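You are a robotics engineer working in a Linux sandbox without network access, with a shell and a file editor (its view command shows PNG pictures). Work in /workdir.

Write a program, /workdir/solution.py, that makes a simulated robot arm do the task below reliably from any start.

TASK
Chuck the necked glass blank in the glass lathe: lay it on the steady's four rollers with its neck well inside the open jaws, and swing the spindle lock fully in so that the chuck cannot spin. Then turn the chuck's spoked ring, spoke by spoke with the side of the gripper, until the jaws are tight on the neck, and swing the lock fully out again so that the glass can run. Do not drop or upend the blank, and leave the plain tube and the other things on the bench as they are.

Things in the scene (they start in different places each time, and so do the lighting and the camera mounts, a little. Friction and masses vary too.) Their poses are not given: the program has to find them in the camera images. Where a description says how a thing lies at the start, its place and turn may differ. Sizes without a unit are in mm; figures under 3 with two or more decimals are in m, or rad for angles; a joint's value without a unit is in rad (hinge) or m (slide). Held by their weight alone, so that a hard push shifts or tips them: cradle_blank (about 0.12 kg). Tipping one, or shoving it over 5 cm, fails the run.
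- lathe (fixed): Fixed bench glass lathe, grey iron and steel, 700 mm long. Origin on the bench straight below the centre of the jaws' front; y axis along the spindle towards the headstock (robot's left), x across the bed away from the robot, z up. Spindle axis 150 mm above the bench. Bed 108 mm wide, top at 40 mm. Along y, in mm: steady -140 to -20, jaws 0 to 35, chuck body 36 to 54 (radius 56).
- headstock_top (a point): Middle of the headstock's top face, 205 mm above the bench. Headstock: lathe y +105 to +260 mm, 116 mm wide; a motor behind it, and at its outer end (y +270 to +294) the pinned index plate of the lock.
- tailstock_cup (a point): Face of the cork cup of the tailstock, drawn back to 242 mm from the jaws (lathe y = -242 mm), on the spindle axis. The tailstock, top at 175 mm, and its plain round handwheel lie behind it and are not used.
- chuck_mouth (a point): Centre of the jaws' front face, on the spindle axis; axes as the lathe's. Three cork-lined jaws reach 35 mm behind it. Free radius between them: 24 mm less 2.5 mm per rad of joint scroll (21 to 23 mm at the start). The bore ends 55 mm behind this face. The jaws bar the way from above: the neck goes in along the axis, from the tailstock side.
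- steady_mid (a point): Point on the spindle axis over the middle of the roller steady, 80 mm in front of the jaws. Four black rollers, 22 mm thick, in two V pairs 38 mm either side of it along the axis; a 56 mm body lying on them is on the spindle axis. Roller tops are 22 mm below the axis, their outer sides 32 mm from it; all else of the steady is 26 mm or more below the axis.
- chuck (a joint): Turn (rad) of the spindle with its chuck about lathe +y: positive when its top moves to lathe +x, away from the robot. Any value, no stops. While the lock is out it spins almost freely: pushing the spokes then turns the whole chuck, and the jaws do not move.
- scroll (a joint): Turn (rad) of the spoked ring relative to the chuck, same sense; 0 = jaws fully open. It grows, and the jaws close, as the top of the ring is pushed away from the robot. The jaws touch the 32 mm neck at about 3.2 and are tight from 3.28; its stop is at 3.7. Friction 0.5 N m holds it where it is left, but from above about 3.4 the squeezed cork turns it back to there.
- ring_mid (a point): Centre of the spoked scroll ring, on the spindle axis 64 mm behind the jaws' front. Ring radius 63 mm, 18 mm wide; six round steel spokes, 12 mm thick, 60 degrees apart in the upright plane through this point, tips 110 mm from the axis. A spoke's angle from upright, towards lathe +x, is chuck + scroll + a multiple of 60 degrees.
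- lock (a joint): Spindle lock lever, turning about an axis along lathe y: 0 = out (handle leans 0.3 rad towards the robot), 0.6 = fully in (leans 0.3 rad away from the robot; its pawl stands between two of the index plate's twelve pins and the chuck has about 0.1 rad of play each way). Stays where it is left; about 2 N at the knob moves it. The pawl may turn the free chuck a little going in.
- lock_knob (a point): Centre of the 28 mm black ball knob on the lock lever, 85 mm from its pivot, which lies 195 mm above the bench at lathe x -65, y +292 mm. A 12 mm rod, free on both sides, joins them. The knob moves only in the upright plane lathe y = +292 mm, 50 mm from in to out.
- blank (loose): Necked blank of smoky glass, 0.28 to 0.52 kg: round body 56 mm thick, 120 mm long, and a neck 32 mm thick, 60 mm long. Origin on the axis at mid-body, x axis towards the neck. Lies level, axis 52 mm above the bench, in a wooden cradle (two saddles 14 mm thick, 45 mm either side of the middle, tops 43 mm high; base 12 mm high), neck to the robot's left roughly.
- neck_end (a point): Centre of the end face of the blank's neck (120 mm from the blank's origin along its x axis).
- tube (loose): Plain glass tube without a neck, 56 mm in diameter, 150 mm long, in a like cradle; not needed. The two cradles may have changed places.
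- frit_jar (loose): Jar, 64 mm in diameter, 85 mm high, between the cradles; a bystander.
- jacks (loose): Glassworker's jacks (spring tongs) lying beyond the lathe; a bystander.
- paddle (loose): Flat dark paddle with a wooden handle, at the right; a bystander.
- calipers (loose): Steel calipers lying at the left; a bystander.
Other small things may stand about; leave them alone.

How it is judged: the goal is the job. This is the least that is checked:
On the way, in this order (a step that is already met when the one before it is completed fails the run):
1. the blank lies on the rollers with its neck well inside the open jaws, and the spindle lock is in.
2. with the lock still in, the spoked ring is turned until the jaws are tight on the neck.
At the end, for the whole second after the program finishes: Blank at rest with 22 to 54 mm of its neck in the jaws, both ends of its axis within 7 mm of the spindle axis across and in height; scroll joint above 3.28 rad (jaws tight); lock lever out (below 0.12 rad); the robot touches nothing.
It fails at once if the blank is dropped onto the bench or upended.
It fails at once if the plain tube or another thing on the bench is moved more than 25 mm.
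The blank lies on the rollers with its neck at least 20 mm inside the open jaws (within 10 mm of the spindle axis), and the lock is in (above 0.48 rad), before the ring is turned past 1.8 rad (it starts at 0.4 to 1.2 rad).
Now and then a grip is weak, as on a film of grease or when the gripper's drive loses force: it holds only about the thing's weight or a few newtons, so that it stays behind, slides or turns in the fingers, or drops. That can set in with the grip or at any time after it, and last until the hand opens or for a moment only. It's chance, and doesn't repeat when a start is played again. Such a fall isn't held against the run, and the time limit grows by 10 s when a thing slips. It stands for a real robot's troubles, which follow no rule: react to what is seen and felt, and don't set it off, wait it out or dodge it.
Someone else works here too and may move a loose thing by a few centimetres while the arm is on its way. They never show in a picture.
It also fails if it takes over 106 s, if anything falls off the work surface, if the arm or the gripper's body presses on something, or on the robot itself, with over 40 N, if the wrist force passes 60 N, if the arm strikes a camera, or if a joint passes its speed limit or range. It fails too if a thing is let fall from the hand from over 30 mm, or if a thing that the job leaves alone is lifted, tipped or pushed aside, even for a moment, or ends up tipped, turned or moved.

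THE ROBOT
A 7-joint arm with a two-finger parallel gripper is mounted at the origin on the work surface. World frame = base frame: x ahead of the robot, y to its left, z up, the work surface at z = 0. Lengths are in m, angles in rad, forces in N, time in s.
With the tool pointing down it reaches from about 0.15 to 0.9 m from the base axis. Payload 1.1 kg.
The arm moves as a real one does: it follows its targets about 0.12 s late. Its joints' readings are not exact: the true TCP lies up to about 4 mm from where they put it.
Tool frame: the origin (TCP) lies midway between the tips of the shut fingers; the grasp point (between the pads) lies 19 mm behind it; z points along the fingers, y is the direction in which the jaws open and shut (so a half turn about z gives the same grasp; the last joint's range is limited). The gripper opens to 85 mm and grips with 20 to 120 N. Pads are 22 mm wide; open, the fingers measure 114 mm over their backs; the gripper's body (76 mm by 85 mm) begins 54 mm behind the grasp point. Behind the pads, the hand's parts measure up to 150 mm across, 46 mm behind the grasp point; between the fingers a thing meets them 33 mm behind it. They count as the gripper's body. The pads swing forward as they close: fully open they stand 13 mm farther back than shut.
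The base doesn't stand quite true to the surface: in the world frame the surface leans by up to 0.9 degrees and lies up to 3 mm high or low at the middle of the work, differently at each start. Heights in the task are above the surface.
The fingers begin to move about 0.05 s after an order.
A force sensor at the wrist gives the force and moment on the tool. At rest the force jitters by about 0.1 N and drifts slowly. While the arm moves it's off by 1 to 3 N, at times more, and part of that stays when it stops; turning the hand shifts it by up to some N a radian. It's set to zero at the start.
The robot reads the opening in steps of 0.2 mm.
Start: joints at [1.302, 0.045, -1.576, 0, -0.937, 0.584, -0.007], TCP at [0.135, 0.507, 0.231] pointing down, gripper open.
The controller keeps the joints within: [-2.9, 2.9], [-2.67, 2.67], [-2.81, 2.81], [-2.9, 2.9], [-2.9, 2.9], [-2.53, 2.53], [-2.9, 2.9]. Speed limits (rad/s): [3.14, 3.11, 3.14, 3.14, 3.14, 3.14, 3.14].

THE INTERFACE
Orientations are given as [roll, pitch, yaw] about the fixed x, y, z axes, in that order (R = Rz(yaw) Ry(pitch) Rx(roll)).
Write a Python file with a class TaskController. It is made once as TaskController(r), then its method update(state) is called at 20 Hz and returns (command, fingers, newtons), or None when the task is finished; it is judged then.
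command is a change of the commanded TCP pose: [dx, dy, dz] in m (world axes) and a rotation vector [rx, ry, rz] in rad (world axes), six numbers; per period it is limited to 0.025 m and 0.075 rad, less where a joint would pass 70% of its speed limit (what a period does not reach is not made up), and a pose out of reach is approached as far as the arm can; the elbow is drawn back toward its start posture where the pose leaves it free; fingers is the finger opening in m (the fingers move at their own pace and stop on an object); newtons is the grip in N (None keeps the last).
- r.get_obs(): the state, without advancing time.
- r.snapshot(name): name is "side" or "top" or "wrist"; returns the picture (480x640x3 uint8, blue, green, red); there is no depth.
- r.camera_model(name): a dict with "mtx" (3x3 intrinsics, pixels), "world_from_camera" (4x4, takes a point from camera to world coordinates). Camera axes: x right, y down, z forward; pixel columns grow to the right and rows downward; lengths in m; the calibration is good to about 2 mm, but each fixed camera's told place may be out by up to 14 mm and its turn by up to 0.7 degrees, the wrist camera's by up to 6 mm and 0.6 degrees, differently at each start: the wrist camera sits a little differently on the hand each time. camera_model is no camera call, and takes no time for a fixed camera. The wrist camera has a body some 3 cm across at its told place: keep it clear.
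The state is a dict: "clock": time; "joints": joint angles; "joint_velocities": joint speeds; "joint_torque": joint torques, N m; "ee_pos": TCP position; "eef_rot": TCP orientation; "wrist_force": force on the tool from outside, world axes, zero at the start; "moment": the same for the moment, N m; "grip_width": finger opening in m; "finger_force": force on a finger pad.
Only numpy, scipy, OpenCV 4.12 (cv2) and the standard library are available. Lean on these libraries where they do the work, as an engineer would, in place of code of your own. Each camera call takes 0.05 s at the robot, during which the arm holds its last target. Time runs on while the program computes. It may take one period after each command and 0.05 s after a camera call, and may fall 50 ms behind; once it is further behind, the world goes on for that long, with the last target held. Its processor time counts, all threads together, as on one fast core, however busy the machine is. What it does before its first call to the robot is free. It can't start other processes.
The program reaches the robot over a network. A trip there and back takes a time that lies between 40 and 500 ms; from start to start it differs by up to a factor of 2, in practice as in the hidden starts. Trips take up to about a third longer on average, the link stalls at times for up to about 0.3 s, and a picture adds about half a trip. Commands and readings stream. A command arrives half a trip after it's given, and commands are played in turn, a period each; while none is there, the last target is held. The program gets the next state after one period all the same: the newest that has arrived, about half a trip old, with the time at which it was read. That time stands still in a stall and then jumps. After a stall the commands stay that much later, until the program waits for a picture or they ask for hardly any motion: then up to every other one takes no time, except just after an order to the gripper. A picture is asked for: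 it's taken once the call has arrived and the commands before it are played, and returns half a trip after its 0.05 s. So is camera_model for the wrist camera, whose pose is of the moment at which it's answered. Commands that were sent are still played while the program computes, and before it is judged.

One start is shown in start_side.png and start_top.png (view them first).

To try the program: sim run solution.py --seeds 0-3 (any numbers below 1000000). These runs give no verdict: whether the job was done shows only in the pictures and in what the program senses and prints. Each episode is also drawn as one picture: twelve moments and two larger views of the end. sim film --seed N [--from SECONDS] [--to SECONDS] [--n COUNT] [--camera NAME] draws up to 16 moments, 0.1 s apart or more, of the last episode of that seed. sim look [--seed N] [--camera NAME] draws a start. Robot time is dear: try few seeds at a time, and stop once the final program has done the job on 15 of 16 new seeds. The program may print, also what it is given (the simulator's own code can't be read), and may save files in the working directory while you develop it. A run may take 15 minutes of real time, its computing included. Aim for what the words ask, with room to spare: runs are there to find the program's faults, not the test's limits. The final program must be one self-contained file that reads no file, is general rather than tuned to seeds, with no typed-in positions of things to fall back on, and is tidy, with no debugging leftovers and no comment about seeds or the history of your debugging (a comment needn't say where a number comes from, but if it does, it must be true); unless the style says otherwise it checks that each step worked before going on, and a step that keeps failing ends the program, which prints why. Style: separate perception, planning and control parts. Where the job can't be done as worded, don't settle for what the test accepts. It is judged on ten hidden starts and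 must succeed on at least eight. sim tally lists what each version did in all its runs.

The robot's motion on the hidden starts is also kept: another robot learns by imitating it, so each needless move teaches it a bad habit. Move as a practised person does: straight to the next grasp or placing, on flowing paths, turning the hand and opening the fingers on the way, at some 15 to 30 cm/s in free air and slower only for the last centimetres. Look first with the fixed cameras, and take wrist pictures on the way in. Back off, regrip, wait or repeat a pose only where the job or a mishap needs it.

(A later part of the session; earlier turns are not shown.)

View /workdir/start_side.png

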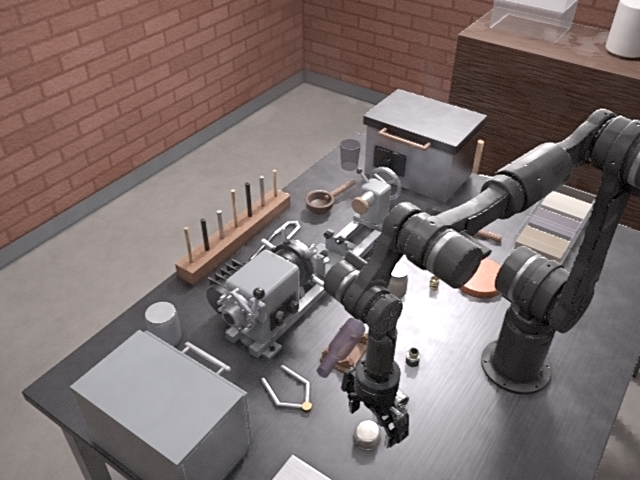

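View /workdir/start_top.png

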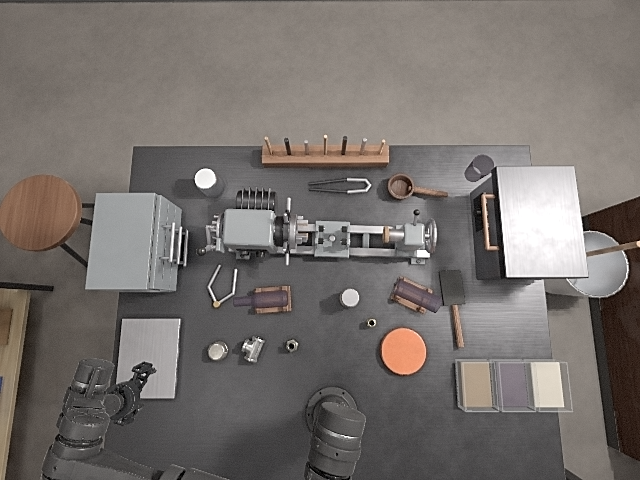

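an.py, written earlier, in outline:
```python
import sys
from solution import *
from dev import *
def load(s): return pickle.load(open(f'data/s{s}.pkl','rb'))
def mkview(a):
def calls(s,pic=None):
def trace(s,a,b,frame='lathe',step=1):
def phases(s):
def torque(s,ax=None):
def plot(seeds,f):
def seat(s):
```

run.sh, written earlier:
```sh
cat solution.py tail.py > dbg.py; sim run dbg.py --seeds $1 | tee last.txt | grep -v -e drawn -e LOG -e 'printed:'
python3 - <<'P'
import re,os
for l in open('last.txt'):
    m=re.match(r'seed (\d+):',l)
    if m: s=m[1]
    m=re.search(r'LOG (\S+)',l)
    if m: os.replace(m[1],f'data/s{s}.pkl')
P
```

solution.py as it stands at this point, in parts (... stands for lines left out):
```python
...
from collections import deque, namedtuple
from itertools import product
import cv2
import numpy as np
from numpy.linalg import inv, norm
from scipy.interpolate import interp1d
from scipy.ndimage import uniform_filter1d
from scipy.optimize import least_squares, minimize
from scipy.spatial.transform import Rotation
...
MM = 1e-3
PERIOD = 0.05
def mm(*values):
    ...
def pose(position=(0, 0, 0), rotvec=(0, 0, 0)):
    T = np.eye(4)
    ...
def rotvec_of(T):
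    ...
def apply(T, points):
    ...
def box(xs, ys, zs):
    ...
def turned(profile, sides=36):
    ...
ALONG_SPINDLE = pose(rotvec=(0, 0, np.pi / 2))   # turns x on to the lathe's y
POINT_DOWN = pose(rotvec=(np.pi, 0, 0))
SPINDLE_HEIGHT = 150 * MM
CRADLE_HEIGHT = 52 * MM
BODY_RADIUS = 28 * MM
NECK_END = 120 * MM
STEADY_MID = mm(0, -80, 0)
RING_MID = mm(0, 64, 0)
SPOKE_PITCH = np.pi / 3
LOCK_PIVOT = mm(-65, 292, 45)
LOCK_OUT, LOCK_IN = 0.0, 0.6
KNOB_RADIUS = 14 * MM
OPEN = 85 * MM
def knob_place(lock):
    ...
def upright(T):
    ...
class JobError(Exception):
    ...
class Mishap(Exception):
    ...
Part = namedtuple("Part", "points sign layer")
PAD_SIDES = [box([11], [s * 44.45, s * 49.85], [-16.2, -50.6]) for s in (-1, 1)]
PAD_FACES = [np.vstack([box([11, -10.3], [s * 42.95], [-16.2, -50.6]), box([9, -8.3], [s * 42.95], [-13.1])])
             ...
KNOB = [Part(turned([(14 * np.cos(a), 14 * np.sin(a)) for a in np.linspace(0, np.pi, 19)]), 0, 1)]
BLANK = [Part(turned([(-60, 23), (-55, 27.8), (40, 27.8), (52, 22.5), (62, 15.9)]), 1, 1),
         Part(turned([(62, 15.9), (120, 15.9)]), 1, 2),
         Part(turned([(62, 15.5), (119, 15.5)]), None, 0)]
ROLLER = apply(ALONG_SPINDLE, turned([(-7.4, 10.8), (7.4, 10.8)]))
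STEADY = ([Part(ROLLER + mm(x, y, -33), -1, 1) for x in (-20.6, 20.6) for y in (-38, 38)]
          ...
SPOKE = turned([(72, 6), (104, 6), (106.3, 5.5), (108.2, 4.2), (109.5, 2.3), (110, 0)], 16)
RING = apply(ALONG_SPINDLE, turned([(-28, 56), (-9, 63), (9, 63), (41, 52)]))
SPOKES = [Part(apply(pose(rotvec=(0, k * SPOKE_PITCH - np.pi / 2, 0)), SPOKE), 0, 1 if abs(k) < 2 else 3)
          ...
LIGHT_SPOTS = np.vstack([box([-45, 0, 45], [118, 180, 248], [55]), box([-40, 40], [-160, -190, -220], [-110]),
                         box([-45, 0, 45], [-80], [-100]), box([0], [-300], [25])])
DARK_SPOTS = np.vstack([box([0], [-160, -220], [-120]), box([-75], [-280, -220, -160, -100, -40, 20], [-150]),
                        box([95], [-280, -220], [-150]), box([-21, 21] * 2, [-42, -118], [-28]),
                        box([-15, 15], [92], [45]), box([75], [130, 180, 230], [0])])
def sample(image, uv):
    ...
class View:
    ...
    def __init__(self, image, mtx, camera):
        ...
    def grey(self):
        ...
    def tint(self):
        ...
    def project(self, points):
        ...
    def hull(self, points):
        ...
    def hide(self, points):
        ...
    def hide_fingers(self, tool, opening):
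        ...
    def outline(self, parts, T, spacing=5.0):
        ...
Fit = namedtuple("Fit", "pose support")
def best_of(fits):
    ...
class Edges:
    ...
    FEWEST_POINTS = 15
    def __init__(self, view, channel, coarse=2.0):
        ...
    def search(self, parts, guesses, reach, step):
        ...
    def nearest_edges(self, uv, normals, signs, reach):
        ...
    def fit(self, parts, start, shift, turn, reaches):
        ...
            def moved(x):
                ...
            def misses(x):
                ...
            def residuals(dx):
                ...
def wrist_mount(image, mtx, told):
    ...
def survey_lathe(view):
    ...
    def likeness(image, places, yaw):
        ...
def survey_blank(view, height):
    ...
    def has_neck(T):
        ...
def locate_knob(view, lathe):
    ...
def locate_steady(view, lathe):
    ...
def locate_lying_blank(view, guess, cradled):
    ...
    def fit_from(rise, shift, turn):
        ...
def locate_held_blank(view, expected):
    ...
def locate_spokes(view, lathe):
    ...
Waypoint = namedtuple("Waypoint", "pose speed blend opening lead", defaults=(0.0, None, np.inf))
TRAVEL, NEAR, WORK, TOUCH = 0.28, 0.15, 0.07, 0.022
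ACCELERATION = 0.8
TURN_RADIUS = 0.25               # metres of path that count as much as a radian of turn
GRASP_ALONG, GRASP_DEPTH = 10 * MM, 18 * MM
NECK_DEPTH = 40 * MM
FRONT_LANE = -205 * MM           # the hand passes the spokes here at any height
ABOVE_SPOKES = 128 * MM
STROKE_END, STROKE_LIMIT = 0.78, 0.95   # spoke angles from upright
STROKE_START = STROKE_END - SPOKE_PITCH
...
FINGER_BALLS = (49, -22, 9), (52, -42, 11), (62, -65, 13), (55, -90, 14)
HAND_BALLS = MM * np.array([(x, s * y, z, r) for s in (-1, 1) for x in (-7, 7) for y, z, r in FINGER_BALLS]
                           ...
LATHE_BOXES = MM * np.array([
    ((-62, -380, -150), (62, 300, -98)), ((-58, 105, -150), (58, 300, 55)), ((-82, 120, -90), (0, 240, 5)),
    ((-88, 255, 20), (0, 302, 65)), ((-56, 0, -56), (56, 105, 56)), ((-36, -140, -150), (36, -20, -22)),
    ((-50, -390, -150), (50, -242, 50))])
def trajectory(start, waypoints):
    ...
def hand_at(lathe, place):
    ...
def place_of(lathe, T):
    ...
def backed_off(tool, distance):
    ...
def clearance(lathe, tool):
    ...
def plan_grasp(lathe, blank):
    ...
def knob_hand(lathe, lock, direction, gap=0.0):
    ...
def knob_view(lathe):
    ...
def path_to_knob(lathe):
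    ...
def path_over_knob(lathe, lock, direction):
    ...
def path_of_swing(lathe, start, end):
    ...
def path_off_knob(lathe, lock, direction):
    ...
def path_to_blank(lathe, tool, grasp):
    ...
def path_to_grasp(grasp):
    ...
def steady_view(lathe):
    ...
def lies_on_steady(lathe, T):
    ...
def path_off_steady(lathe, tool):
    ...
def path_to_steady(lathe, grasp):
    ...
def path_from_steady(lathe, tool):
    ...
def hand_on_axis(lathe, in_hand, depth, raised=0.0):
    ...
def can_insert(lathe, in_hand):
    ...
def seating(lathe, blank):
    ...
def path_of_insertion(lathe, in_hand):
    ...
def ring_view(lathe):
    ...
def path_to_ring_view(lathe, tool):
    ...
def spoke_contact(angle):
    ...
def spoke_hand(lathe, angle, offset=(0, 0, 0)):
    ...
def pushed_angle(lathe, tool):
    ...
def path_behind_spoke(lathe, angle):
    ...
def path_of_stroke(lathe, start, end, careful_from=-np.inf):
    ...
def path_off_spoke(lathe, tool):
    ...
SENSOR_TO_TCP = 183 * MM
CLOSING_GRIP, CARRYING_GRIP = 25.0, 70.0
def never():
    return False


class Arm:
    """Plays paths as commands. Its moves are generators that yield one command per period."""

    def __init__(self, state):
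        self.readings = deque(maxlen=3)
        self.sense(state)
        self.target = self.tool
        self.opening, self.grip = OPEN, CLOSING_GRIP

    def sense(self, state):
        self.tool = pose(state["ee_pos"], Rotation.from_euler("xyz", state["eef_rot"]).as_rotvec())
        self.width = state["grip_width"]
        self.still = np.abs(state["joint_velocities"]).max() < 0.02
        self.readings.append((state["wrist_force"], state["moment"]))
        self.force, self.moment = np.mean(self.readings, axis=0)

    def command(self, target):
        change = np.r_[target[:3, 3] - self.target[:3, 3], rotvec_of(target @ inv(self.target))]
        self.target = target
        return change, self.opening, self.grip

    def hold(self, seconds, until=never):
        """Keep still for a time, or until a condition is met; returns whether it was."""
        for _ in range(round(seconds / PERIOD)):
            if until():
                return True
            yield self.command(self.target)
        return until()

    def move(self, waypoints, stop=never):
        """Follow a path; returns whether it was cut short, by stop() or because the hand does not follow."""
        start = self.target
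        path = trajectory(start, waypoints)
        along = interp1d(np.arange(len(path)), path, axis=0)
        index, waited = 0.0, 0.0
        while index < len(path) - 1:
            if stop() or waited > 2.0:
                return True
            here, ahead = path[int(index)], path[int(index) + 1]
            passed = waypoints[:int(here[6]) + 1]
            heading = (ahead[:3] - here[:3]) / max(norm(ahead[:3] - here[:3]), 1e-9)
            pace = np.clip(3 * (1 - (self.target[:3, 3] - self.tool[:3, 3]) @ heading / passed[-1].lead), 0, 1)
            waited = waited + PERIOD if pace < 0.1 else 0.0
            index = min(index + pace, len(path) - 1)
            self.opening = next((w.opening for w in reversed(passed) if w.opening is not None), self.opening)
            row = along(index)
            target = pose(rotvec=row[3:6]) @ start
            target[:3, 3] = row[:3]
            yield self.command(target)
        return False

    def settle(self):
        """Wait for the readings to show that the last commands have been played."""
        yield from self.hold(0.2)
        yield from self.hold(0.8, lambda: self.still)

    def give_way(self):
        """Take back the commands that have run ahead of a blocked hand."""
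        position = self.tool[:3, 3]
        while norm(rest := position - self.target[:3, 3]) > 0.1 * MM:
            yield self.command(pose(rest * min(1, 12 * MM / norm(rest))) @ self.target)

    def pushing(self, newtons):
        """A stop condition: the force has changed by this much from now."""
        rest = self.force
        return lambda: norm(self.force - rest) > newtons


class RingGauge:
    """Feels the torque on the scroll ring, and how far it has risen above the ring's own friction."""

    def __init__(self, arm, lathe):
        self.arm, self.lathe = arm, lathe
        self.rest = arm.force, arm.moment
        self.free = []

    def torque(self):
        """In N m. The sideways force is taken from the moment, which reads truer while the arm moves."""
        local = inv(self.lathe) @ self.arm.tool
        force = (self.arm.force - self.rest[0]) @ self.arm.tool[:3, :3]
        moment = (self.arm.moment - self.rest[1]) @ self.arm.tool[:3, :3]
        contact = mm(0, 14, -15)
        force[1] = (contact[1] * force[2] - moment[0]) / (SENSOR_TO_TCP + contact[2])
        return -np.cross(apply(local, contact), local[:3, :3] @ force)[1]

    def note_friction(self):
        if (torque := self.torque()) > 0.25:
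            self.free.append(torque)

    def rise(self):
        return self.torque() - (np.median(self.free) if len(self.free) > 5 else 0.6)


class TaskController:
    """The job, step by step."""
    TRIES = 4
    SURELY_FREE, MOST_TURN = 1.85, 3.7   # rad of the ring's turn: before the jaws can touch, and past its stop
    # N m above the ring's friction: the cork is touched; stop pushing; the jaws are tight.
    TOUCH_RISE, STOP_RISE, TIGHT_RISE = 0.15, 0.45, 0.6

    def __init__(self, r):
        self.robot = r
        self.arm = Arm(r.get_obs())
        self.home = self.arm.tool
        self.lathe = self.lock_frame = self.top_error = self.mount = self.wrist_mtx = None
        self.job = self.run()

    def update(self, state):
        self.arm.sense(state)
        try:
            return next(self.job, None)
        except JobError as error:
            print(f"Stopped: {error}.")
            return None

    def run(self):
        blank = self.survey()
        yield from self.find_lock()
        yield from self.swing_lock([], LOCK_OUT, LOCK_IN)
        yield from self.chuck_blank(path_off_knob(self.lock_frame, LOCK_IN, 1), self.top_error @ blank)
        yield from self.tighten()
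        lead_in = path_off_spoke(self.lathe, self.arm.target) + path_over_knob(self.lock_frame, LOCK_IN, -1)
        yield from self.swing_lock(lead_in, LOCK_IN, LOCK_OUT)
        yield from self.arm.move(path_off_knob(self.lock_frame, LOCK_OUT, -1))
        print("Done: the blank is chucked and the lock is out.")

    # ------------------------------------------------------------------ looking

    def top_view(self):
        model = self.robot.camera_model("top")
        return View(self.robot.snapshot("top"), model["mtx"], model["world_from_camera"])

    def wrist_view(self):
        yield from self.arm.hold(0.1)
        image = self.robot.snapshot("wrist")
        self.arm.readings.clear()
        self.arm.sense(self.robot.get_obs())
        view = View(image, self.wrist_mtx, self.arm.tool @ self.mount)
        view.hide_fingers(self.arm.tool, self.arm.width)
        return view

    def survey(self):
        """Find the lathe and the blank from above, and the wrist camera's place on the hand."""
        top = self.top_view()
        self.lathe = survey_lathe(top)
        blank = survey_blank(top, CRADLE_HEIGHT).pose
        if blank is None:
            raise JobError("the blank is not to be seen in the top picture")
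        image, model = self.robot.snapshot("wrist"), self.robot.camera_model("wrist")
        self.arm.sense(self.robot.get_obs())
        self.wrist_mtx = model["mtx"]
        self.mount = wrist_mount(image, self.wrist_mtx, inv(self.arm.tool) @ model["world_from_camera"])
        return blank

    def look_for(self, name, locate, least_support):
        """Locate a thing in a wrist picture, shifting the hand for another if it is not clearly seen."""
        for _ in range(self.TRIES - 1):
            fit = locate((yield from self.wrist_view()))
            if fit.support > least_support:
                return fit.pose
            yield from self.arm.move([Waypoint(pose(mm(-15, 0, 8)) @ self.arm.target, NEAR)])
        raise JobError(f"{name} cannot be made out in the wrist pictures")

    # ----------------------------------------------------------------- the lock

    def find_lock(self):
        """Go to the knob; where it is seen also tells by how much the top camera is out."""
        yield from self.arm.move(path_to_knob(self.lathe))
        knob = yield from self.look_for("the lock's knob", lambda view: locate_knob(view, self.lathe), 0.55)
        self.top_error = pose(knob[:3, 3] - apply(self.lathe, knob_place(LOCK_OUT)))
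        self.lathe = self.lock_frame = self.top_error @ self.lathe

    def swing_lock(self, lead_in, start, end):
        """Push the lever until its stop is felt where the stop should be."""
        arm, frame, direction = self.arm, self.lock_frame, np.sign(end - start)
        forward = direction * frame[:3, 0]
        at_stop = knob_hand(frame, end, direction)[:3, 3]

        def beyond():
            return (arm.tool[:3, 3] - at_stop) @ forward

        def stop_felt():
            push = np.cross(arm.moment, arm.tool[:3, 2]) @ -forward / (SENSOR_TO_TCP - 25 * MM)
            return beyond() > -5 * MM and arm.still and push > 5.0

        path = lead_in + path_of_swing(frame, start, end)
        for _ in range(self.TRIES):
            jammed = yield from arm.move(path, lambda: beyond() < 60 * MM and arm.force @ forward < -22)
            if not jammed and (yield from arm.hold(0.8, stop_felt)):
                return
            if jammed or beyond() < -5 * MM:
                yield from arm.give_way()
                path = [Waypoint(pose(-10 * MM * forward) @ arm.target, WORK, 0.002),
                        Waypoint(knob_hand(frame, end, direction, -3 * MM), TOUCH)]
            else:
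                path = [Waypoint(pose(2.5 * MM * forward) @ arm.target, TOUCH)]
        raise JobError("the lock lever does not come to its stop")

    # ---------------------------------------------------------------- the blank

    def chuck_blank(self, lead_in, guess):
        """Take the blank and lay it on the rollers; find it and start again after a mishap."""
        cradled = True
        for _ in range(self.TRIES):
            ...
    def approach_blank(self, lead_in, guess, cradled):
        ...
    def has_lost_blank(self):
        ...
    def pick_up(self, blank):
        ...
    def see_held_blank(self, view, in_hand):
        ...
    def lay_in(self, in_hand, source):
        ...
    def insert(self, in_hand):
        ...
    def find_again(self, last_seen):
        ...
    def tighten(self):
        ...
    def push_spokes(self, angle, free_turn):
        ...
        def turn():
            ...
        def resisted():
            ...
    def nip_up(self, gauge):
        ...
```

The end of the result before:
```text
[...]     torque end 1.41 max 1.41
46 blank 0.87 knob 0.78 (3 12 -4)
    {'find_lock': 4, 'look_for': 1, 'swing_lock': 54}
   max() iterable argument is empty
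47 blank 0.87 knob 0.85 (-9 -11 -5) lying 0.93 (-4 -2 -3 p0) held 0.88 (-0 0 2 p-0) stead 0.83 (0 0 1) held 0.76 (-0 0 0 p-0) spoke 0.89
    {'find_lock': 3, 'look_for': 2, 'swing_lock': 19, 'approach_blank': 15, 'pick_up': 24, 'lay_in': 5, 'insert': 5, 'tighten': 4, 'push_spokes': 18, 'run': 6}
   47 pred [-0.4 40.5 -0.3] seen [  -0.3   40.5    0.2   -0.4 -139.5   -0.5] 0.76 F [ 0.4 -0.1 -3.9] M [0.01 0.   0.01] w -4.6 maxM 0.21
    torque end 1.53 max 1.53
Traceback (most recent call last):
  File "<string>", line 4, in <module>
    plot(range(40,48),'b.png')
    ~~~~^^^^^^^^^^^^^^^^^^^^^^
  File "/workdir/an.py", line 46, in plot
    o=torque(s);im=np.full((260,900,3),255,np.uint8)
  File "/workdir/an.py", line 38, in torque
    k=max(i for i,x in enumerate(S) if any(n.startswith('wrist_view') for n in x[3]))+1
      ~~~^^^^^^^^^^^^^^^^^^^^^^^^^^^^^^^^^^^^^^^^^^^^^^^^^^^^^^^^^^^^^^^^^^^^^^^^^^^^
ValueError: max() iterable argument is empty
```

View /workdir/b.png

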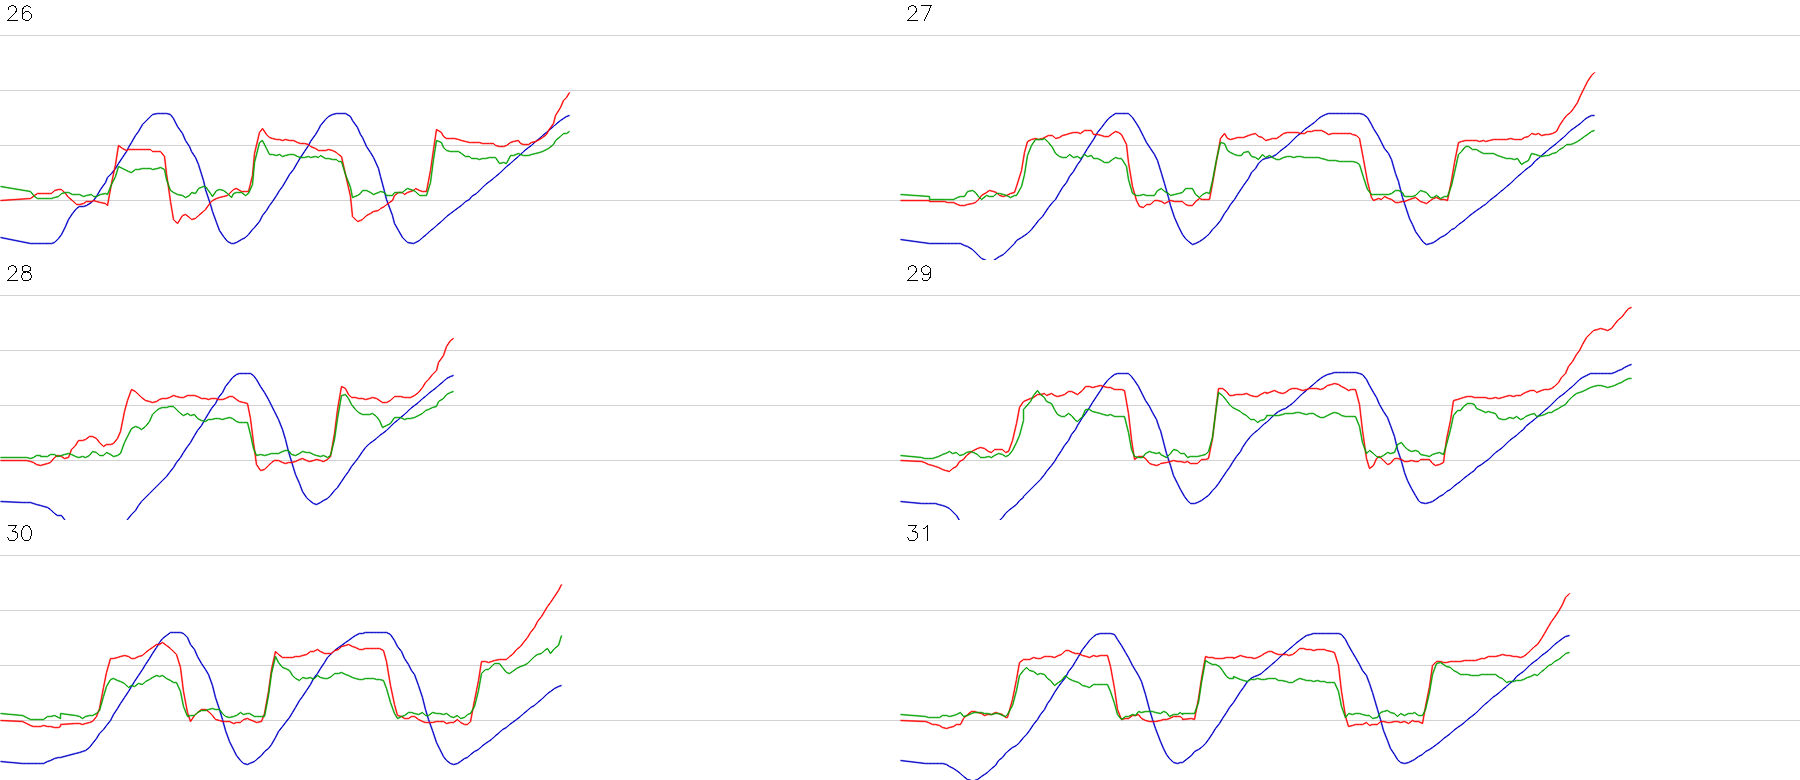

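```bash
cd /workdir; python3 -c "
from an import *
trace(40,4.2,6,'lock');print();trace(46,4.4,6,'lock');print();trace(43,4.2,5.6,'lock')
ims=[]
for s in(40,46,43,44):
    c=[c for c in load(s)['calls'] if c['name']=='locate_knob'][0];ims.append(cv2.resize(c['args'][0]['image'][130:330,200:560],None,fx=2.5,fy=2.5,interpolation=cv2.INTER_CUBIC))
tile(ims,2,'a.png')"; sim film --seed 40 --from 4.2 --to 6.2 --n 6 --camera wrist
```

View /workdir/a.png

```text
4.22 [-54.3 292.  102.3] [-73.4 290.3 109.5] F [ 0.2  0.1 -0.4] M [ 0.01 -0.01 -0.01] 85.0 0 swing_lock:835
4.27 [-50.9 292.  102.8] [-71.6 290.9 105.4] F [-0.3  0.5  0.1] M [0.03 0.   0.  ] 85.0 0 swing_lock:835
4.32 [-47.4 292.  103.3] [-69.6 290.9 101.1] F [-0.6 -0.   0.8] M [-0.    0.02 -0.  ] 85.0 0 swing_lock:835
4.37 [-43.9 292.  103.6] [-66.1 291.2  99. ] F [0.  0.1 0.9] M [-0.    0.02  0.  ] 85.0 0 swing_lock:835
4.41 [-40.4 292.  103.8] [-62.5 291.7  98.9] F [1.3 0.1 0.3] M [ 0.01 -0.01  0.01] 85.0 0 swing_lock:835
4.47 [-36.9 292.  103.9] [-58.8 291.8 100. ] F [-3.1  0.9  2.5] M [-0.04  0.51  0.01] 85.0 1 swing_lock:835
4.52 [-33.4 292.  103.8] [-55.2 291.9 101.5] F [-3.5 -1.6  2.5] M [-0.28  0.48  0.05] 85.0 1 swing_lock:835
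4.58 [-29.9 292.  103.5] [-50.8 292.  103. ] F [-3.7 -3.1  2.5] M [-0.31  0.48  0.08] 85.0 1 swing_lock:835
4.62 [-26.5 292.  103.2] [-46.8 292.2 104. ] F [-2.8 -3.2  1.8] M [-0.26  0.47  0.05] 85.0 1 swing_lock:835
4.67 [-23.  292.  102.7] [-43.5 292.4 104.5] F [-2.4 -2.8  2.3] M [-0.2   0.45  0.04] 85.0 1 swing_lock:835
4.72 [-19.5 292.  102.1] [-39.2 292.6 104.9] F [-2.5 -1.9  2.2] M [-0.12  0.43  0.04] 85.0 1 swing_lock:835
4.78 [-16.2 292.  101.6] [-35.6 292.8 104.9] F [-1.2 -0.8  1.5] M [-0.06  0.41  0.02] 85.0 1 swing_lock:835
4.82 [-13.4 292.  101.3] [-32.6 292.9 104.8] F [-1.3 -0.3  1.5] M [-0.05  0.38  0.01] 85.0 1 swing_lock:835
4.87 [-11.3 292.  101.2] [-29.9 292.7 104.4] F [-12.4   2.1   8.1] M [ 0.37  2.56 -0.1 ] 85.0 7 swing_lock:835
4.92 [-10.1 292.  101.2] [-30.  292.8 104. ] F [-18.1  -0.3  10.1] M [ 0.04  3.47 -0.01] 85.0 9 swing_lock:835
4.97 [ -9.3 292.  101.2] [-29.9 292.8 103.7] F [-25.9   0.7  14.5] M [ 0.13  4.95 -0.07] 85.0 13 swing_lock:835
5.03 [-21.2 292.5 102.4] [-29.9 292.8 103.3] F [-32.4   0.3  17.8] M [-0.02  6.25 -0.05] 85.0 17 swing_lock:839
5.06 [-29.9 292.8 103.3] [-29.9 292.8 103.1] F [-37.1   0.1  19.6] M [-0.08  7.05 -0.05] 85.0 19 swing_lock:839
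5.12 [-29.9 292.8 102.8] [-29.9 292.8 102.8] F [-42.7  -1.1  22.3] M [-0.18  8.14 -0.07] 85.0 22 swing_lock:839
5.17 [-30.  292.9 102.7] [-30.  292.9 102.7] F [-45.4  -1.2  23.2] M [-0.23  8.57 -0.07] 85.0 23 swing_lock:839
5.22 [-30.1 292.8 102.6] [-30.1 292.8 102.6] F [-43.2  -1.5  23.9] M [-0.28  8.22 -0.04] 85.0 22 swing_lock:839
5.27 [-30.1 292.8 102.6] [-30.4 293.  102.6] F [-29.8  -5.1  21.7] M [-0.87  5.9   0.17] 85.0 15 []

4.41 [-61.8 292.  101.4] [-73.  286.8 127.4] F [ 0.5 -0.   0.3] M [ 0.   -0.    0.01] 85.0 0 swing_lock:835
4.46 [-58.3 292.  101.7] [-72.4 288.3 120. ] F [0.3 0.8 0.3] M [ 0.   -0.01 -0.  ] 85.0 0 swing_lock:835
4.50 [-54.9 292.  102.2] [-72.  289.4 114.5] F [-0.4  1.3  0.3] M [ 0.    0.01 -0.  ] 85.0 0 swing_lock:835
4.55 [-51.4 292.  102.7] [-71.1 290.5 108.9] F [-0.9  0.4  0.7] M [0.02 0.02 0.  ] 85.0 0 swing_lock:835
4.61 [-47.9 292.  103.2] [-69.3 291.5 104.5] F [-0.3 -0.2  0.7] M [ 0.01 -0.03  0.  ] 85.0 0 swing_lock:835
4.66 [-44.5 292.  103.6] [-67.7 292.2 101.2] F [-0.9 -1.   0. ] M [0.01 0.03 0.  ] 85.0 0 swing_lock:835
4.71 [-41.  292.  103.8] [-65.2 292.9  99.4] F [-1.2 -1.5  0. ] M [ 0.01  0.05 -0.  ] 85.0 0 swing_lock:835
4.76 [-37.5 292.  103.9] [-61.3 293.5  99.4] F [-6.3 -1.   2.7] M [-0.15  0.96  0.02] 85.0 2 swing_lock:835
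4.80 [-34.  292.  103.8] [-58.8 293.4 100.2] F [-3.9  0.1  4.3] M [ 0.06  0.84 -0.03] 85.0 2 swing_lock:835
4.86 [-30.5 292.  103.6] [-54.4 293.5 101.9] F [-3.1 -0.6  3.7] M [-0.11  0.71  0.02] 85.0 2 swing_lock:835
4.91 [-27.  292.  103.2] [-49.9 293.6 103.1] F [-2.2  0.1  2.1] M [-0.1   0.57  0.02] 85.0 1 swing_lock:835
4.95 [-23.6 292.  102.7] [-46.3 293.6 103.8] F [-2.   0.6  1.4] M [-0.02  0.52  0.  ] 85.0 1 swing_lock:835
5.01 [-20.1 292.  102.2] [-41.7 293.5 104.4] F [-3.   0.1  1.6] M [ 0.04  0.45 -0.02] 85.0 1 swing_lock:835
5.06 [-16.7 292.  101.7] [-38.  293.3 104.6] F [-3.5  0.9  1.8] M [ 0.04  0.42 -0.01] 85.0 1 swing_lock:835
5.11 [-13.7 292.  101.3] [-34.5 293.2 104.5] F [-2.3  0.4  1.7] M [ 0.03  0.39 -0.01] 85.0 1 swing_lock:835
5.16 [-11.6 292.  101.2] [-31.  293.  104.2] F [-2.4  0.   2.3] M [ 0.01  0.37 -0.02] 85.0 1 swing_lock:835
5.21 [-10.2 292.  101.2] [-30.3 292.8 103.8] F [-14.3   4.6   7.8] M [ 0.77  2.65 -0.25] 85.0 7 swing_lock:835
5.26 [ -9.4 292.  101.2] [-30.2 292.9 103.4] F [-21.9   2.1  13.8] M [ 0.35  4.26 -0.17] 85.0 11 swing_lock:835
5.31 [ -8.8 292.  101.2] [-30.2 292.9 103. ] F [-28.9   3.   18.4] M [ 0.43  5.65 -0.22] 85.0 15 swing_lock:835
5.36 [-20.7 292.5 102. ] [-30.2 292.9 102.7] F [-34.8   2.8  22.1] M [ 0.42  6.84 -0.24] 85.0 18 swing_lock:839
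5.41 [-30.2 292.9 102.7] [-30.2 292.9 102.4] F [-39.5   3.3  24.9] M [ 0.41  7.78 -0.27] 85.0 20 swing_lock:839
5.46 [-30.3 292.9 102.2] [-30.3 292.9 102.2] F [-43.3   2.5  26.2] M [ 0.39  8.48 -0.3 ] 85.0 22 swing_lock:839
5.51 [-30.3 292.9 102. ] [-30.3 292.9 102. ] F [-45.5   2.5  27.3] M [ 0.38  8.92 -0.33] 85.0 23 swing_lock:839
5.55 [-30.3 292.9 101.9] [-30.3 292.9 101.9] F [-46.    2.5  28.3] M [ 0.36  9.12 -0.32] 85.0 24 swing_lock:839
5.61 [-30.3 292.9 101.9] [-30.6 292.9 102. ] F [-35.    2.5  23.7] M [ 0.4   7.06 -0.29] 85.0 18 []

4.23 [-65.1 292.  101.5] [-72.4 295.1 132.2] F [ 1.2 -1.   0. ] M [ 0.   -0.01 -0.01] 85.0 0 swing_lock:835
4.29 [-61.5 292.  101.4] [-72.  294.2 123.2] F [ 0.6  0.4 -0.6] M [-0.02 -0.   -0.  ] 85.0 0 swing_lock:835
4.33 [-58.  292.  101.8] [-71.8 293.6 117.4] F [ 0.7 -0.7 -0.9] M [-0.01  0.   -0.01] 85.0 0 swing_lock:835
4.38 [-54.6 292.  102.3] [-71.5 293.  111.5] F [-0.5 -0.7 -1.2] M [-0.01  0.01  0.  ] 85.0 0 swing_lock:835
4.43 [-51.1 292.  102.8] [-70.5 292.6 107. ] F [-2.1  0.7 -0.5] M [-0.01  0.01 -0.02] 85.0 0 swing_lock:835
4.49 [-47.6 292.  103.2] [-68.2 292.3 103.4] F [-1.   0.4  0.5] M [ 0.   -0.02  0.  ] 85.0 0 swing_lock:835
4.54 [-44.1 292.  103.6] [-66.1 291.8 100.6] F [-0.9  0.4 -0.2] M [ 0.    0.04 -0.  ] 85.0 0 swing_lock:835
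4.59 [-40.7 292.  103.8] [-62.5 291.8  99.4] F [0.6 0.7 0.1] M [-0.02  0.01 -0.02] 85.0 0 swing_lock:835
4.63 [-37.2 292.  103.9] [-60.  291.8  99.6] F [-4.9  1.7  4. ] M [ 0.08  0.96 -0.03] 85.0 2 swing_lock:835
4.68 [-33.7 292.  103.8] [-57.  292.  100.8] F [-5.6  0.9  5.5] M [-0.13  0.91  0.03] 85.0 2 swing_lock:835
4.73 [-30.2 292.  103.6] [-52.6 292.3 102.2] F [-3.8 -0.9  2.6] M [-0.23  0.6   0.05] 85.0 2 swing_lock:835
4.78 [-26.7 292.  103.2] [-48.9 292.5 103.1] F [-2.2 -0.8  1.6] M [-0.18  0.53  0.04] 85.0 1 swing_lock:835
4.83 [-23.2 292.  102.7] [-44.8 292.7 103.8] F [-2.9  0.6  1.7] M [-0.09  0.48  0.01] 85.0 1 swing_lock:835
4.88 [-19.8 292.  102.1] [-40.5 292.8 104.3] F [-2.4  0.2  2.2] M [-0.04  0.45 -0.01] 85.0 1 swing_lock:835
4.94 [-16.4 292.  101.6] [-36.3 292.9 104.4] F [-2.9  0.7  1.3] M [-0.02  0.41 -0.01] 85.0 1 swing_lock:835
4.98 [-13.4 292.  101.3] [-33.4 292.9 104.3] F [-2.6  0.3  1.1] M [-0.    0.38 -0.02] 85.0 1 swing_lock:835
5.04 [-11.3 292.  101.2] [-29.8 292.8 104. ] F [-11.9   2.2   7.7] M [ 0.25  2.31 -0.07] 85.0 6 swing_lock:835
5.09 [-10.  292.  101.2] [-29.8 292.7 103.6] F [-16.2   3.   10.1] M [ 0.4   3.02 -0.12] 85.0 8 swing_lock:835
5.14 [ -9.3 292.  101.2] [-28.9 292.8 103.3] F [-19.    2.   14.3] M [ 0.27  3.54 -0.1 ] 85.0 9 swing_lock:835
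5.19 [ -8.8 292.  101.2] [-24.5 293.2 103.3] F [-3.4 -0.7  2.2] M [-0.17  0.28  0.02] 85.0 1 swing_lock:835
5.24 [ -8.5 292.  101.2] [-17.8 293.8 102.9] F [-1.6 -1.1  0.5] M [-0.05  0.16  0.  ] 85.0 1 swing_lock:835
5.29 [ -8.4 292.  101.2] [-13.8 293.9 102.1] F [-3.3 -0.3  2.3] M [ 0.04  0.49 -0.03] 85.0 1 swing_lock:835
5.33 [ -8.4 292.  101.2] [-11.4 293.7 101.5] F [-0.4  1.6  0.8] M [ 0.07  0.2  -0.02] 85.0 1 swing_lock:836
5.39 [ -8.4 292.  101.2] [-11.3 293.5 101.2] F [-8.8  4.5  5. ] M [ 0.7   1.58 -0.19] 85.0 4 swing_lock:836
5.43 [ -8.4 292.  101.2] [-11.3 293.5 101.2] F [-10.1   4.    3.9] M [ 0.68  1.77 -0.2 ] 85.0 5 swing_lock:836
5.49 [ -8.4 292.  101.2] [-11.4 293.5 101.1] F [-10.9   4.3   4.4] M [ 0.69  1.91 -0.19] 85.0 5 swing_lock:836
5.54 [ -8.7 292.  101.2] [-11.4 293.5 101.1] F [-11.3   4.    4.3] M [ 0.67  1.94 -0.21] 85.0 5 approach_blank:870
5.58 [-10.  292.  101.2] [-11.4 293.5 101.1] F [-11.2   4.    4.1] M [ 0.68  1.92 -0.22] 85.0 5 approach_blank:870
picture: /workdir/pics/part_0_40.png
```

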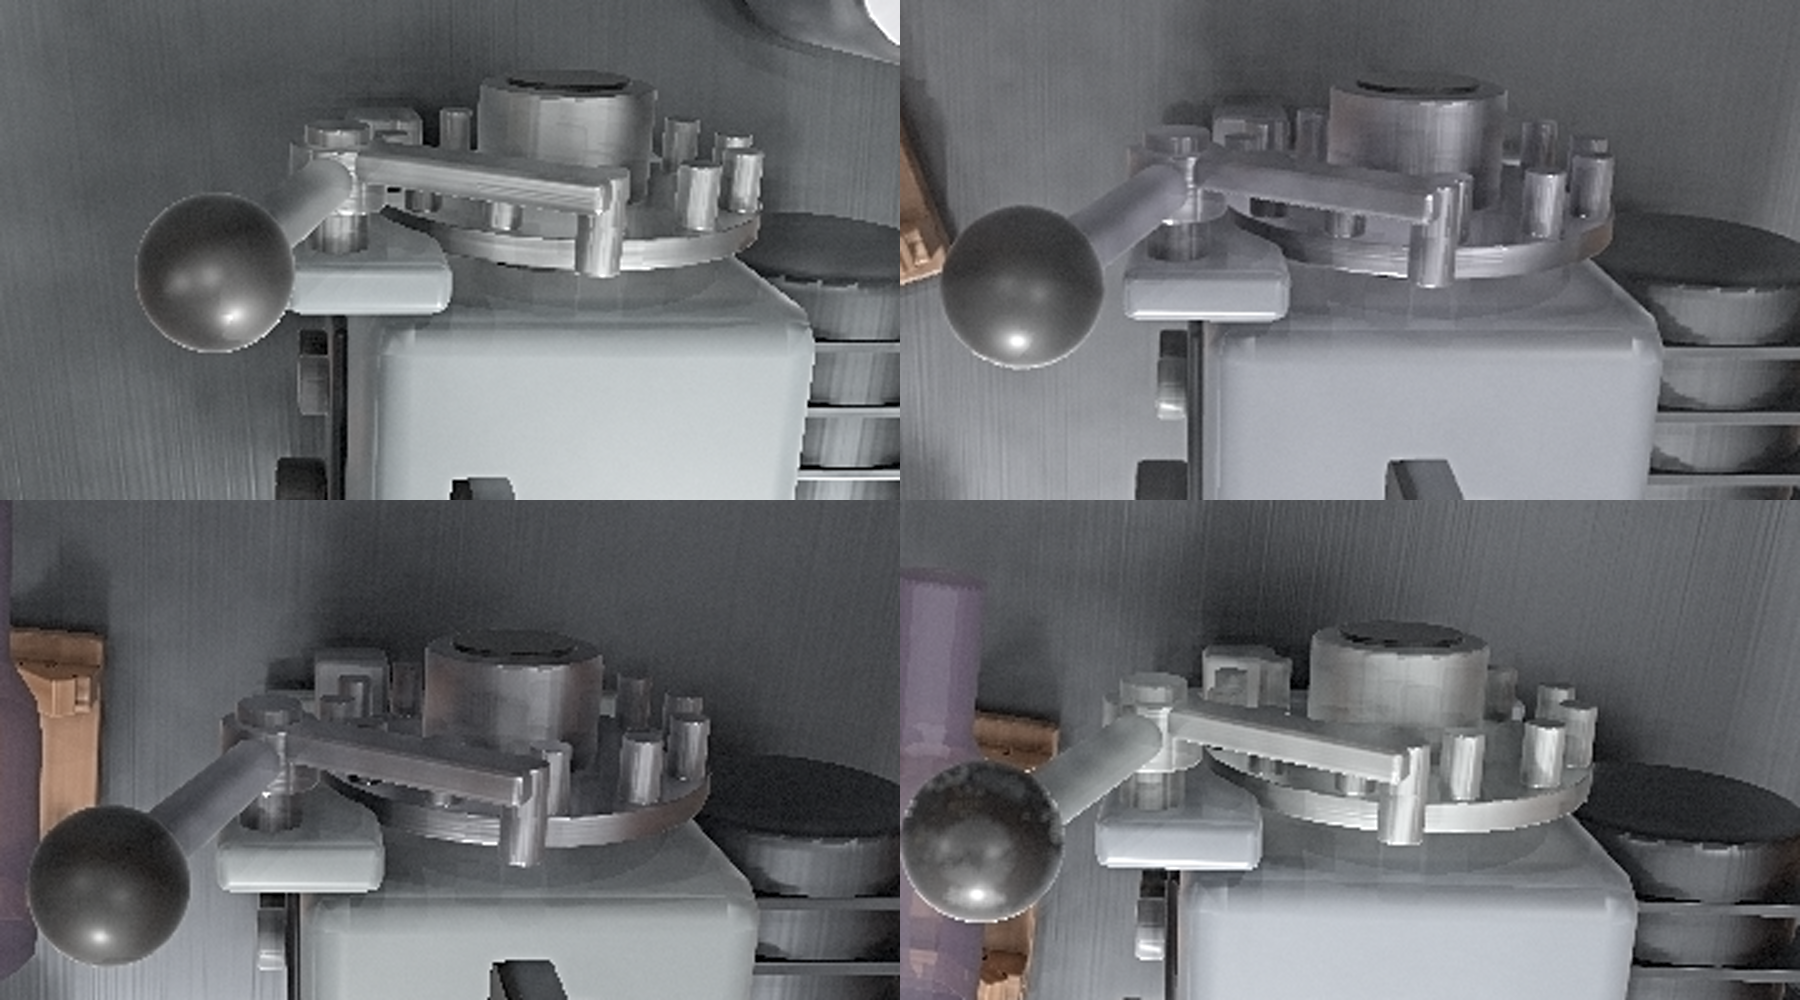

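```bash
cd /workdir; cp solution.py keep.py; python3 - <<'E'
s=open('solution.py').read()
i=s.index("        path = lead_in + path_of_swing");j=s.index("    # ---------------------------------------------------------------- the blank")
s=s[:i]+'''        path = [w._replace(speed=min(w.speed,0.035)) if k else w for k,w in enumerate(path_of_swing(frame, start, end))]
        yield from arm.move(path, lambda: beyond()>-22*MM and arm.force @ forward < -8)
        yield from arm.hold(3.0, lambda: beyond()>-15*MM)
        yield from arm.give_way()
        yield from arm.hold(0.4)
        raise JobError("test")

'''+s[j:]
open('solution.py','w').write(s)
E
sh run.sh 40; sh run.sh 46; cp keep.py solution.py; python3 -c "
from an import *
trace(40,5,9,'lock',4);print();trace(46,5,9,'lock',4)"
```

```text
seed 40: ran (10.41 s, 0.31 s of it while the program computed)
  peaks (forces smoothed over 0.04 s; joint_speed as a share of its limit): {'wrist_N': 35.36, 'joint_speed': 0.21}
    Stopped: test.
1 run
seed 46: ran (10.61 s, 0.33 s of it while the program computed)
  peaks (forces smoothed over 0.04 s; joint_speed as a share of its limit): {'wrist_N': 38.15, 'joint_speed': 0.25}
    Stopped: test.
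1 run
5.03 [-30.7 292.  103.7] [-41.9 292.7 104.9] F [-2.1 -0.1  1.6] M [-0.08  0.43  0.01] 85.0 1 swing_lock:834
5.22 [-23.8 292.  102.8] [-35.5 292.7 104.7] F [-2.2  0.1  2.4] M [0.   0.37 0.  ] 85.0 1 swing_lock:834
5.43 [-16.9 292.  101.6] [-30.2 292.6 104.1] F [-9.5  0.7  5.6] M [ 0.09  1.8  -0.03] 85.0 5 swing_lock:834
5.62 [-16.9 292.  101.6] [-30.1 292.6 103.4] F [-23.2  -0.2  12.9] M [ 0.04  4.45 -0.04] 85.0 12 swing_lock:835
5.83 [-16.9 292.  101.6] [-30.1 292.6 103. ] F [-31.2  -0.6  17.2] M [-0.16  5.93 -0.02] 85.0 16 swing_lock:835
6.03 [-16.9 292.  101.6] [-30.2 292.7 103. ] F [-30.5  -0.2  16.7] M [-0.08  5.78 -0.04] 85.0 15 swing_lock:835
6.23 [-16.9 292.  101.6] [-30.2 292.6 103. ] F [-29.9  -0.   16.2] M [-0.03  5.67 -0.06] 85.0 15 swing_lock:835
6.42 [-16.9 292.  101.6] [-30.2 292.6 103. ] F [-29.9  -0.1  15.8] M [-0.02  5.63 -0.05] 85.0 15 swing_lock:835
6.63 [-16.9 292.  101.6] [-30.2 292.6 103. ] F [-29.9  -0.1  14.9] M [-0.03  5.6  -0.06] 85.0 15 swing_lock:835
6.83 [-16.9 292.  101.6] [-30.2 292.6 103. ] F [-29.9  -0.4  14. ] M [-0.06  5.59 -0.04] 85.0 15 swing_lock:835
7.03 [-16.9 292.  101.6] [-30.2 292.6 103. ] F [-30.1  -0.5  13.4] M [-0.08  5.57 -0.04] 85.0 15 swing_lock:835
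7.23 [-16.9 292.  101.6] [-30.2 292.6 103.1] F [-30.3  -0.5  12.7] M [-0.1   5.54 -0.05] 85.0 15 swing_lock:835
7.42 [-16.9 292.  101.6] [-30.2 292.6 103. ] F [-30.2  -0.5  12.2] M [-0.1   5.53 -0.03] 85.0 15 swing_lock:835
7.62 [-16.9 292.  101.6] [-30.1 292.7 103.1] F [-30.2  -0.5  11.5] M [-0.13  5.52 -0.03] 85.0 15 swing_lock:835
7.83 [-16.9 292.  101.6] [-30.1 292.6 103.1] F [-30.5  -0.6  11.1] M [-0.13  5.5  -0.02] 85.0 15 swing_lock:835
8.03 [-16.9 292.  101.6] [-30.1 292.6 103.1] F [-30.5  -0.8  10.5] M [-0.15  5.49 -0.02] 85.0 15 swing_lock:835
8.23 [-16.9 292.  101.6] [-30.1 292.6 103.1] F [-30.4  -0.8  10.1] M [-0.16  5.48 -0.01] 85.0 15 swing_lock:835
8.43 [-16.9 292.  101.6] [-30.1 292.7 103.1] F [-30.5  -0.9   9.7] M [-0.16  5.47 -0.01] 85.0 15 swing_lock:835
8.62 [-30.1 292.6 103.1] [-30.1 292.7 103.1] F [-30.6  -0.8   9.4] M [-0.15  5.46 -0.02] 85.0 15 swing_lock:837
8.82 [-30.1 292.6 103.1] [-30.5 292.7 103.7] F [-6.4 -1.2  4.6] M [-0.25  1.3   0.06] 85.0 3 swing_lock:837

5.00 [-37.9 292.  103.9] [-48.9 293.1 104.1] F [-2.8  0.4  2. ] M [ 0.13  0.52 -0.04] 85.0 1 swing_lock:834
5.20 [-30.9 292.  103.7] [-41.7 292.7 104.5] F [-2.8  0.1  1.9] M [ 0.03  0.44 -0.02] 85.0 1 swing_lock:834
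5.40 [-24.  292.  102.8] [-34.7 292.6 104.5] F [-1.5  0.1  2.2] M [-0.03  0.37 -0.01] 85.0 1 swing_lock:834
5.60 [-17.1 292.  101.7] [-30.4 292.4 104. ] F [-12.    2.9   6.9] M [ 0.57  2.35 -0.18] 85.0 6 swing_lock:834
5.80 [-17.1 292.  101.7] [-30.2 292.5 103.2] F [-27.2   2.3  16.5] M [ 0.42  5.24 -0.21] 85.0 14 swing_lock:835
6.00 [-17.1 292.  101.7] [-30.3 292.5 102.8] F [-32.8   2.5  20. ] M [ 0.34  6.39 -0.22] 85.0 17 swing_lock:835
6.20 [-17.1 292.  101.7] [-30.3 292.5 102.8] F [-32.7   2.5  19.7] M [ 0.36  6.37 -0.23] 85.0 17 swing_lock:835
6.40 [-17.1 292.  101.7] [-30.3 292.5 102.8] F [-32.2   2.7  19.5] M [ 0.38  6.27 -0.23] 85.0 16 swing_lock:835
6.58 [-17.1 292.  101.7] [-30.3 292.5 102.8] F [-32.2   2.8  19.4] M [ 0.39  6.27 -0.24] 85.0 16 swing_lock:835
6.78 [-17.1 292.  101.7] [-30.3 292.5 102.8] F [-32.3   2.8  19.5] M [ 0.38  6.27 -0.23] 85.0 16 swing_lock:835
7.00 [-17.1 292.  101.7] [-30.3 292.5 102.8] F [-32.1   2.7  19.4] M [ 0.4   6.28 -0.23] 85.0 16 swing_lock:835
7.20 [-17.1 292.  101.7] [-30.3 292.5 102.8] F [-31.5   2.9  19.2] M [ 0.41  6.18 -0.24] 85.0 16 swing_lock:835
7.40 [-17.1 292.  101.7] [-30.3 292.5 102.8] F [-31.6   2.9  19.2] M [ 0.41  6.18 -0.23] 85.0 16 swing_lock:835
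7.60 [-17.1 292.  101.7] [-30.3 292.5 102.8] F [-31.7   2.9  19.1] M [ 0.42  6.18 -0.23] 85.0 16 swing_lock:835
7.78 [-17.1 292.  101.7] [-30.3 292.5 102.8] F [-31.7   3.   19.1] M [ 0.41  6.18 -0.23] 85.0 16 swing_lock:835
8.00 [-17.1 292.  101.7] [-30.3 292.5 102.8] F [-31.2   3.   18.8] M [ 0.43  6.08 -0.23] 85.0 16 swing_lock:835
8.20 [-17.1 292.  101.7] [-30.3 292.5 102.8] F [-31.2   3.1  18.8] M [ 0.44  6.08 -0.24] 85.0 16 swing_lock:835
8.39 [-17.1 292.  101.7] [-30.3 292.5 102.8] F [-31.2   3.   18.8] M [ 0.44  6.08 -0.24] 85.0 16 swing_lock:835
8.59 [-17.1 292.  101.7] [-30.3 292.5 102.8] F [-31.2   3.   18.9] M [ 0.43  6.08 -0.23] 85.0 16 swing_lock:835
8.80 [-30.3 292.5 102.8] [-30.3 292.5 102.8] F [-31.3   3.   18.7] M [ 0.44  6.07 -0.24] 85.0 16 swing_lock:837
9.00 [-30.3 292.5 102.8] [-30.7 292.6 103.6] F [-8.8  0.5  5.6] M [ 0.08  1.64 -0.05] 85.0 4 swing_lock:837
```

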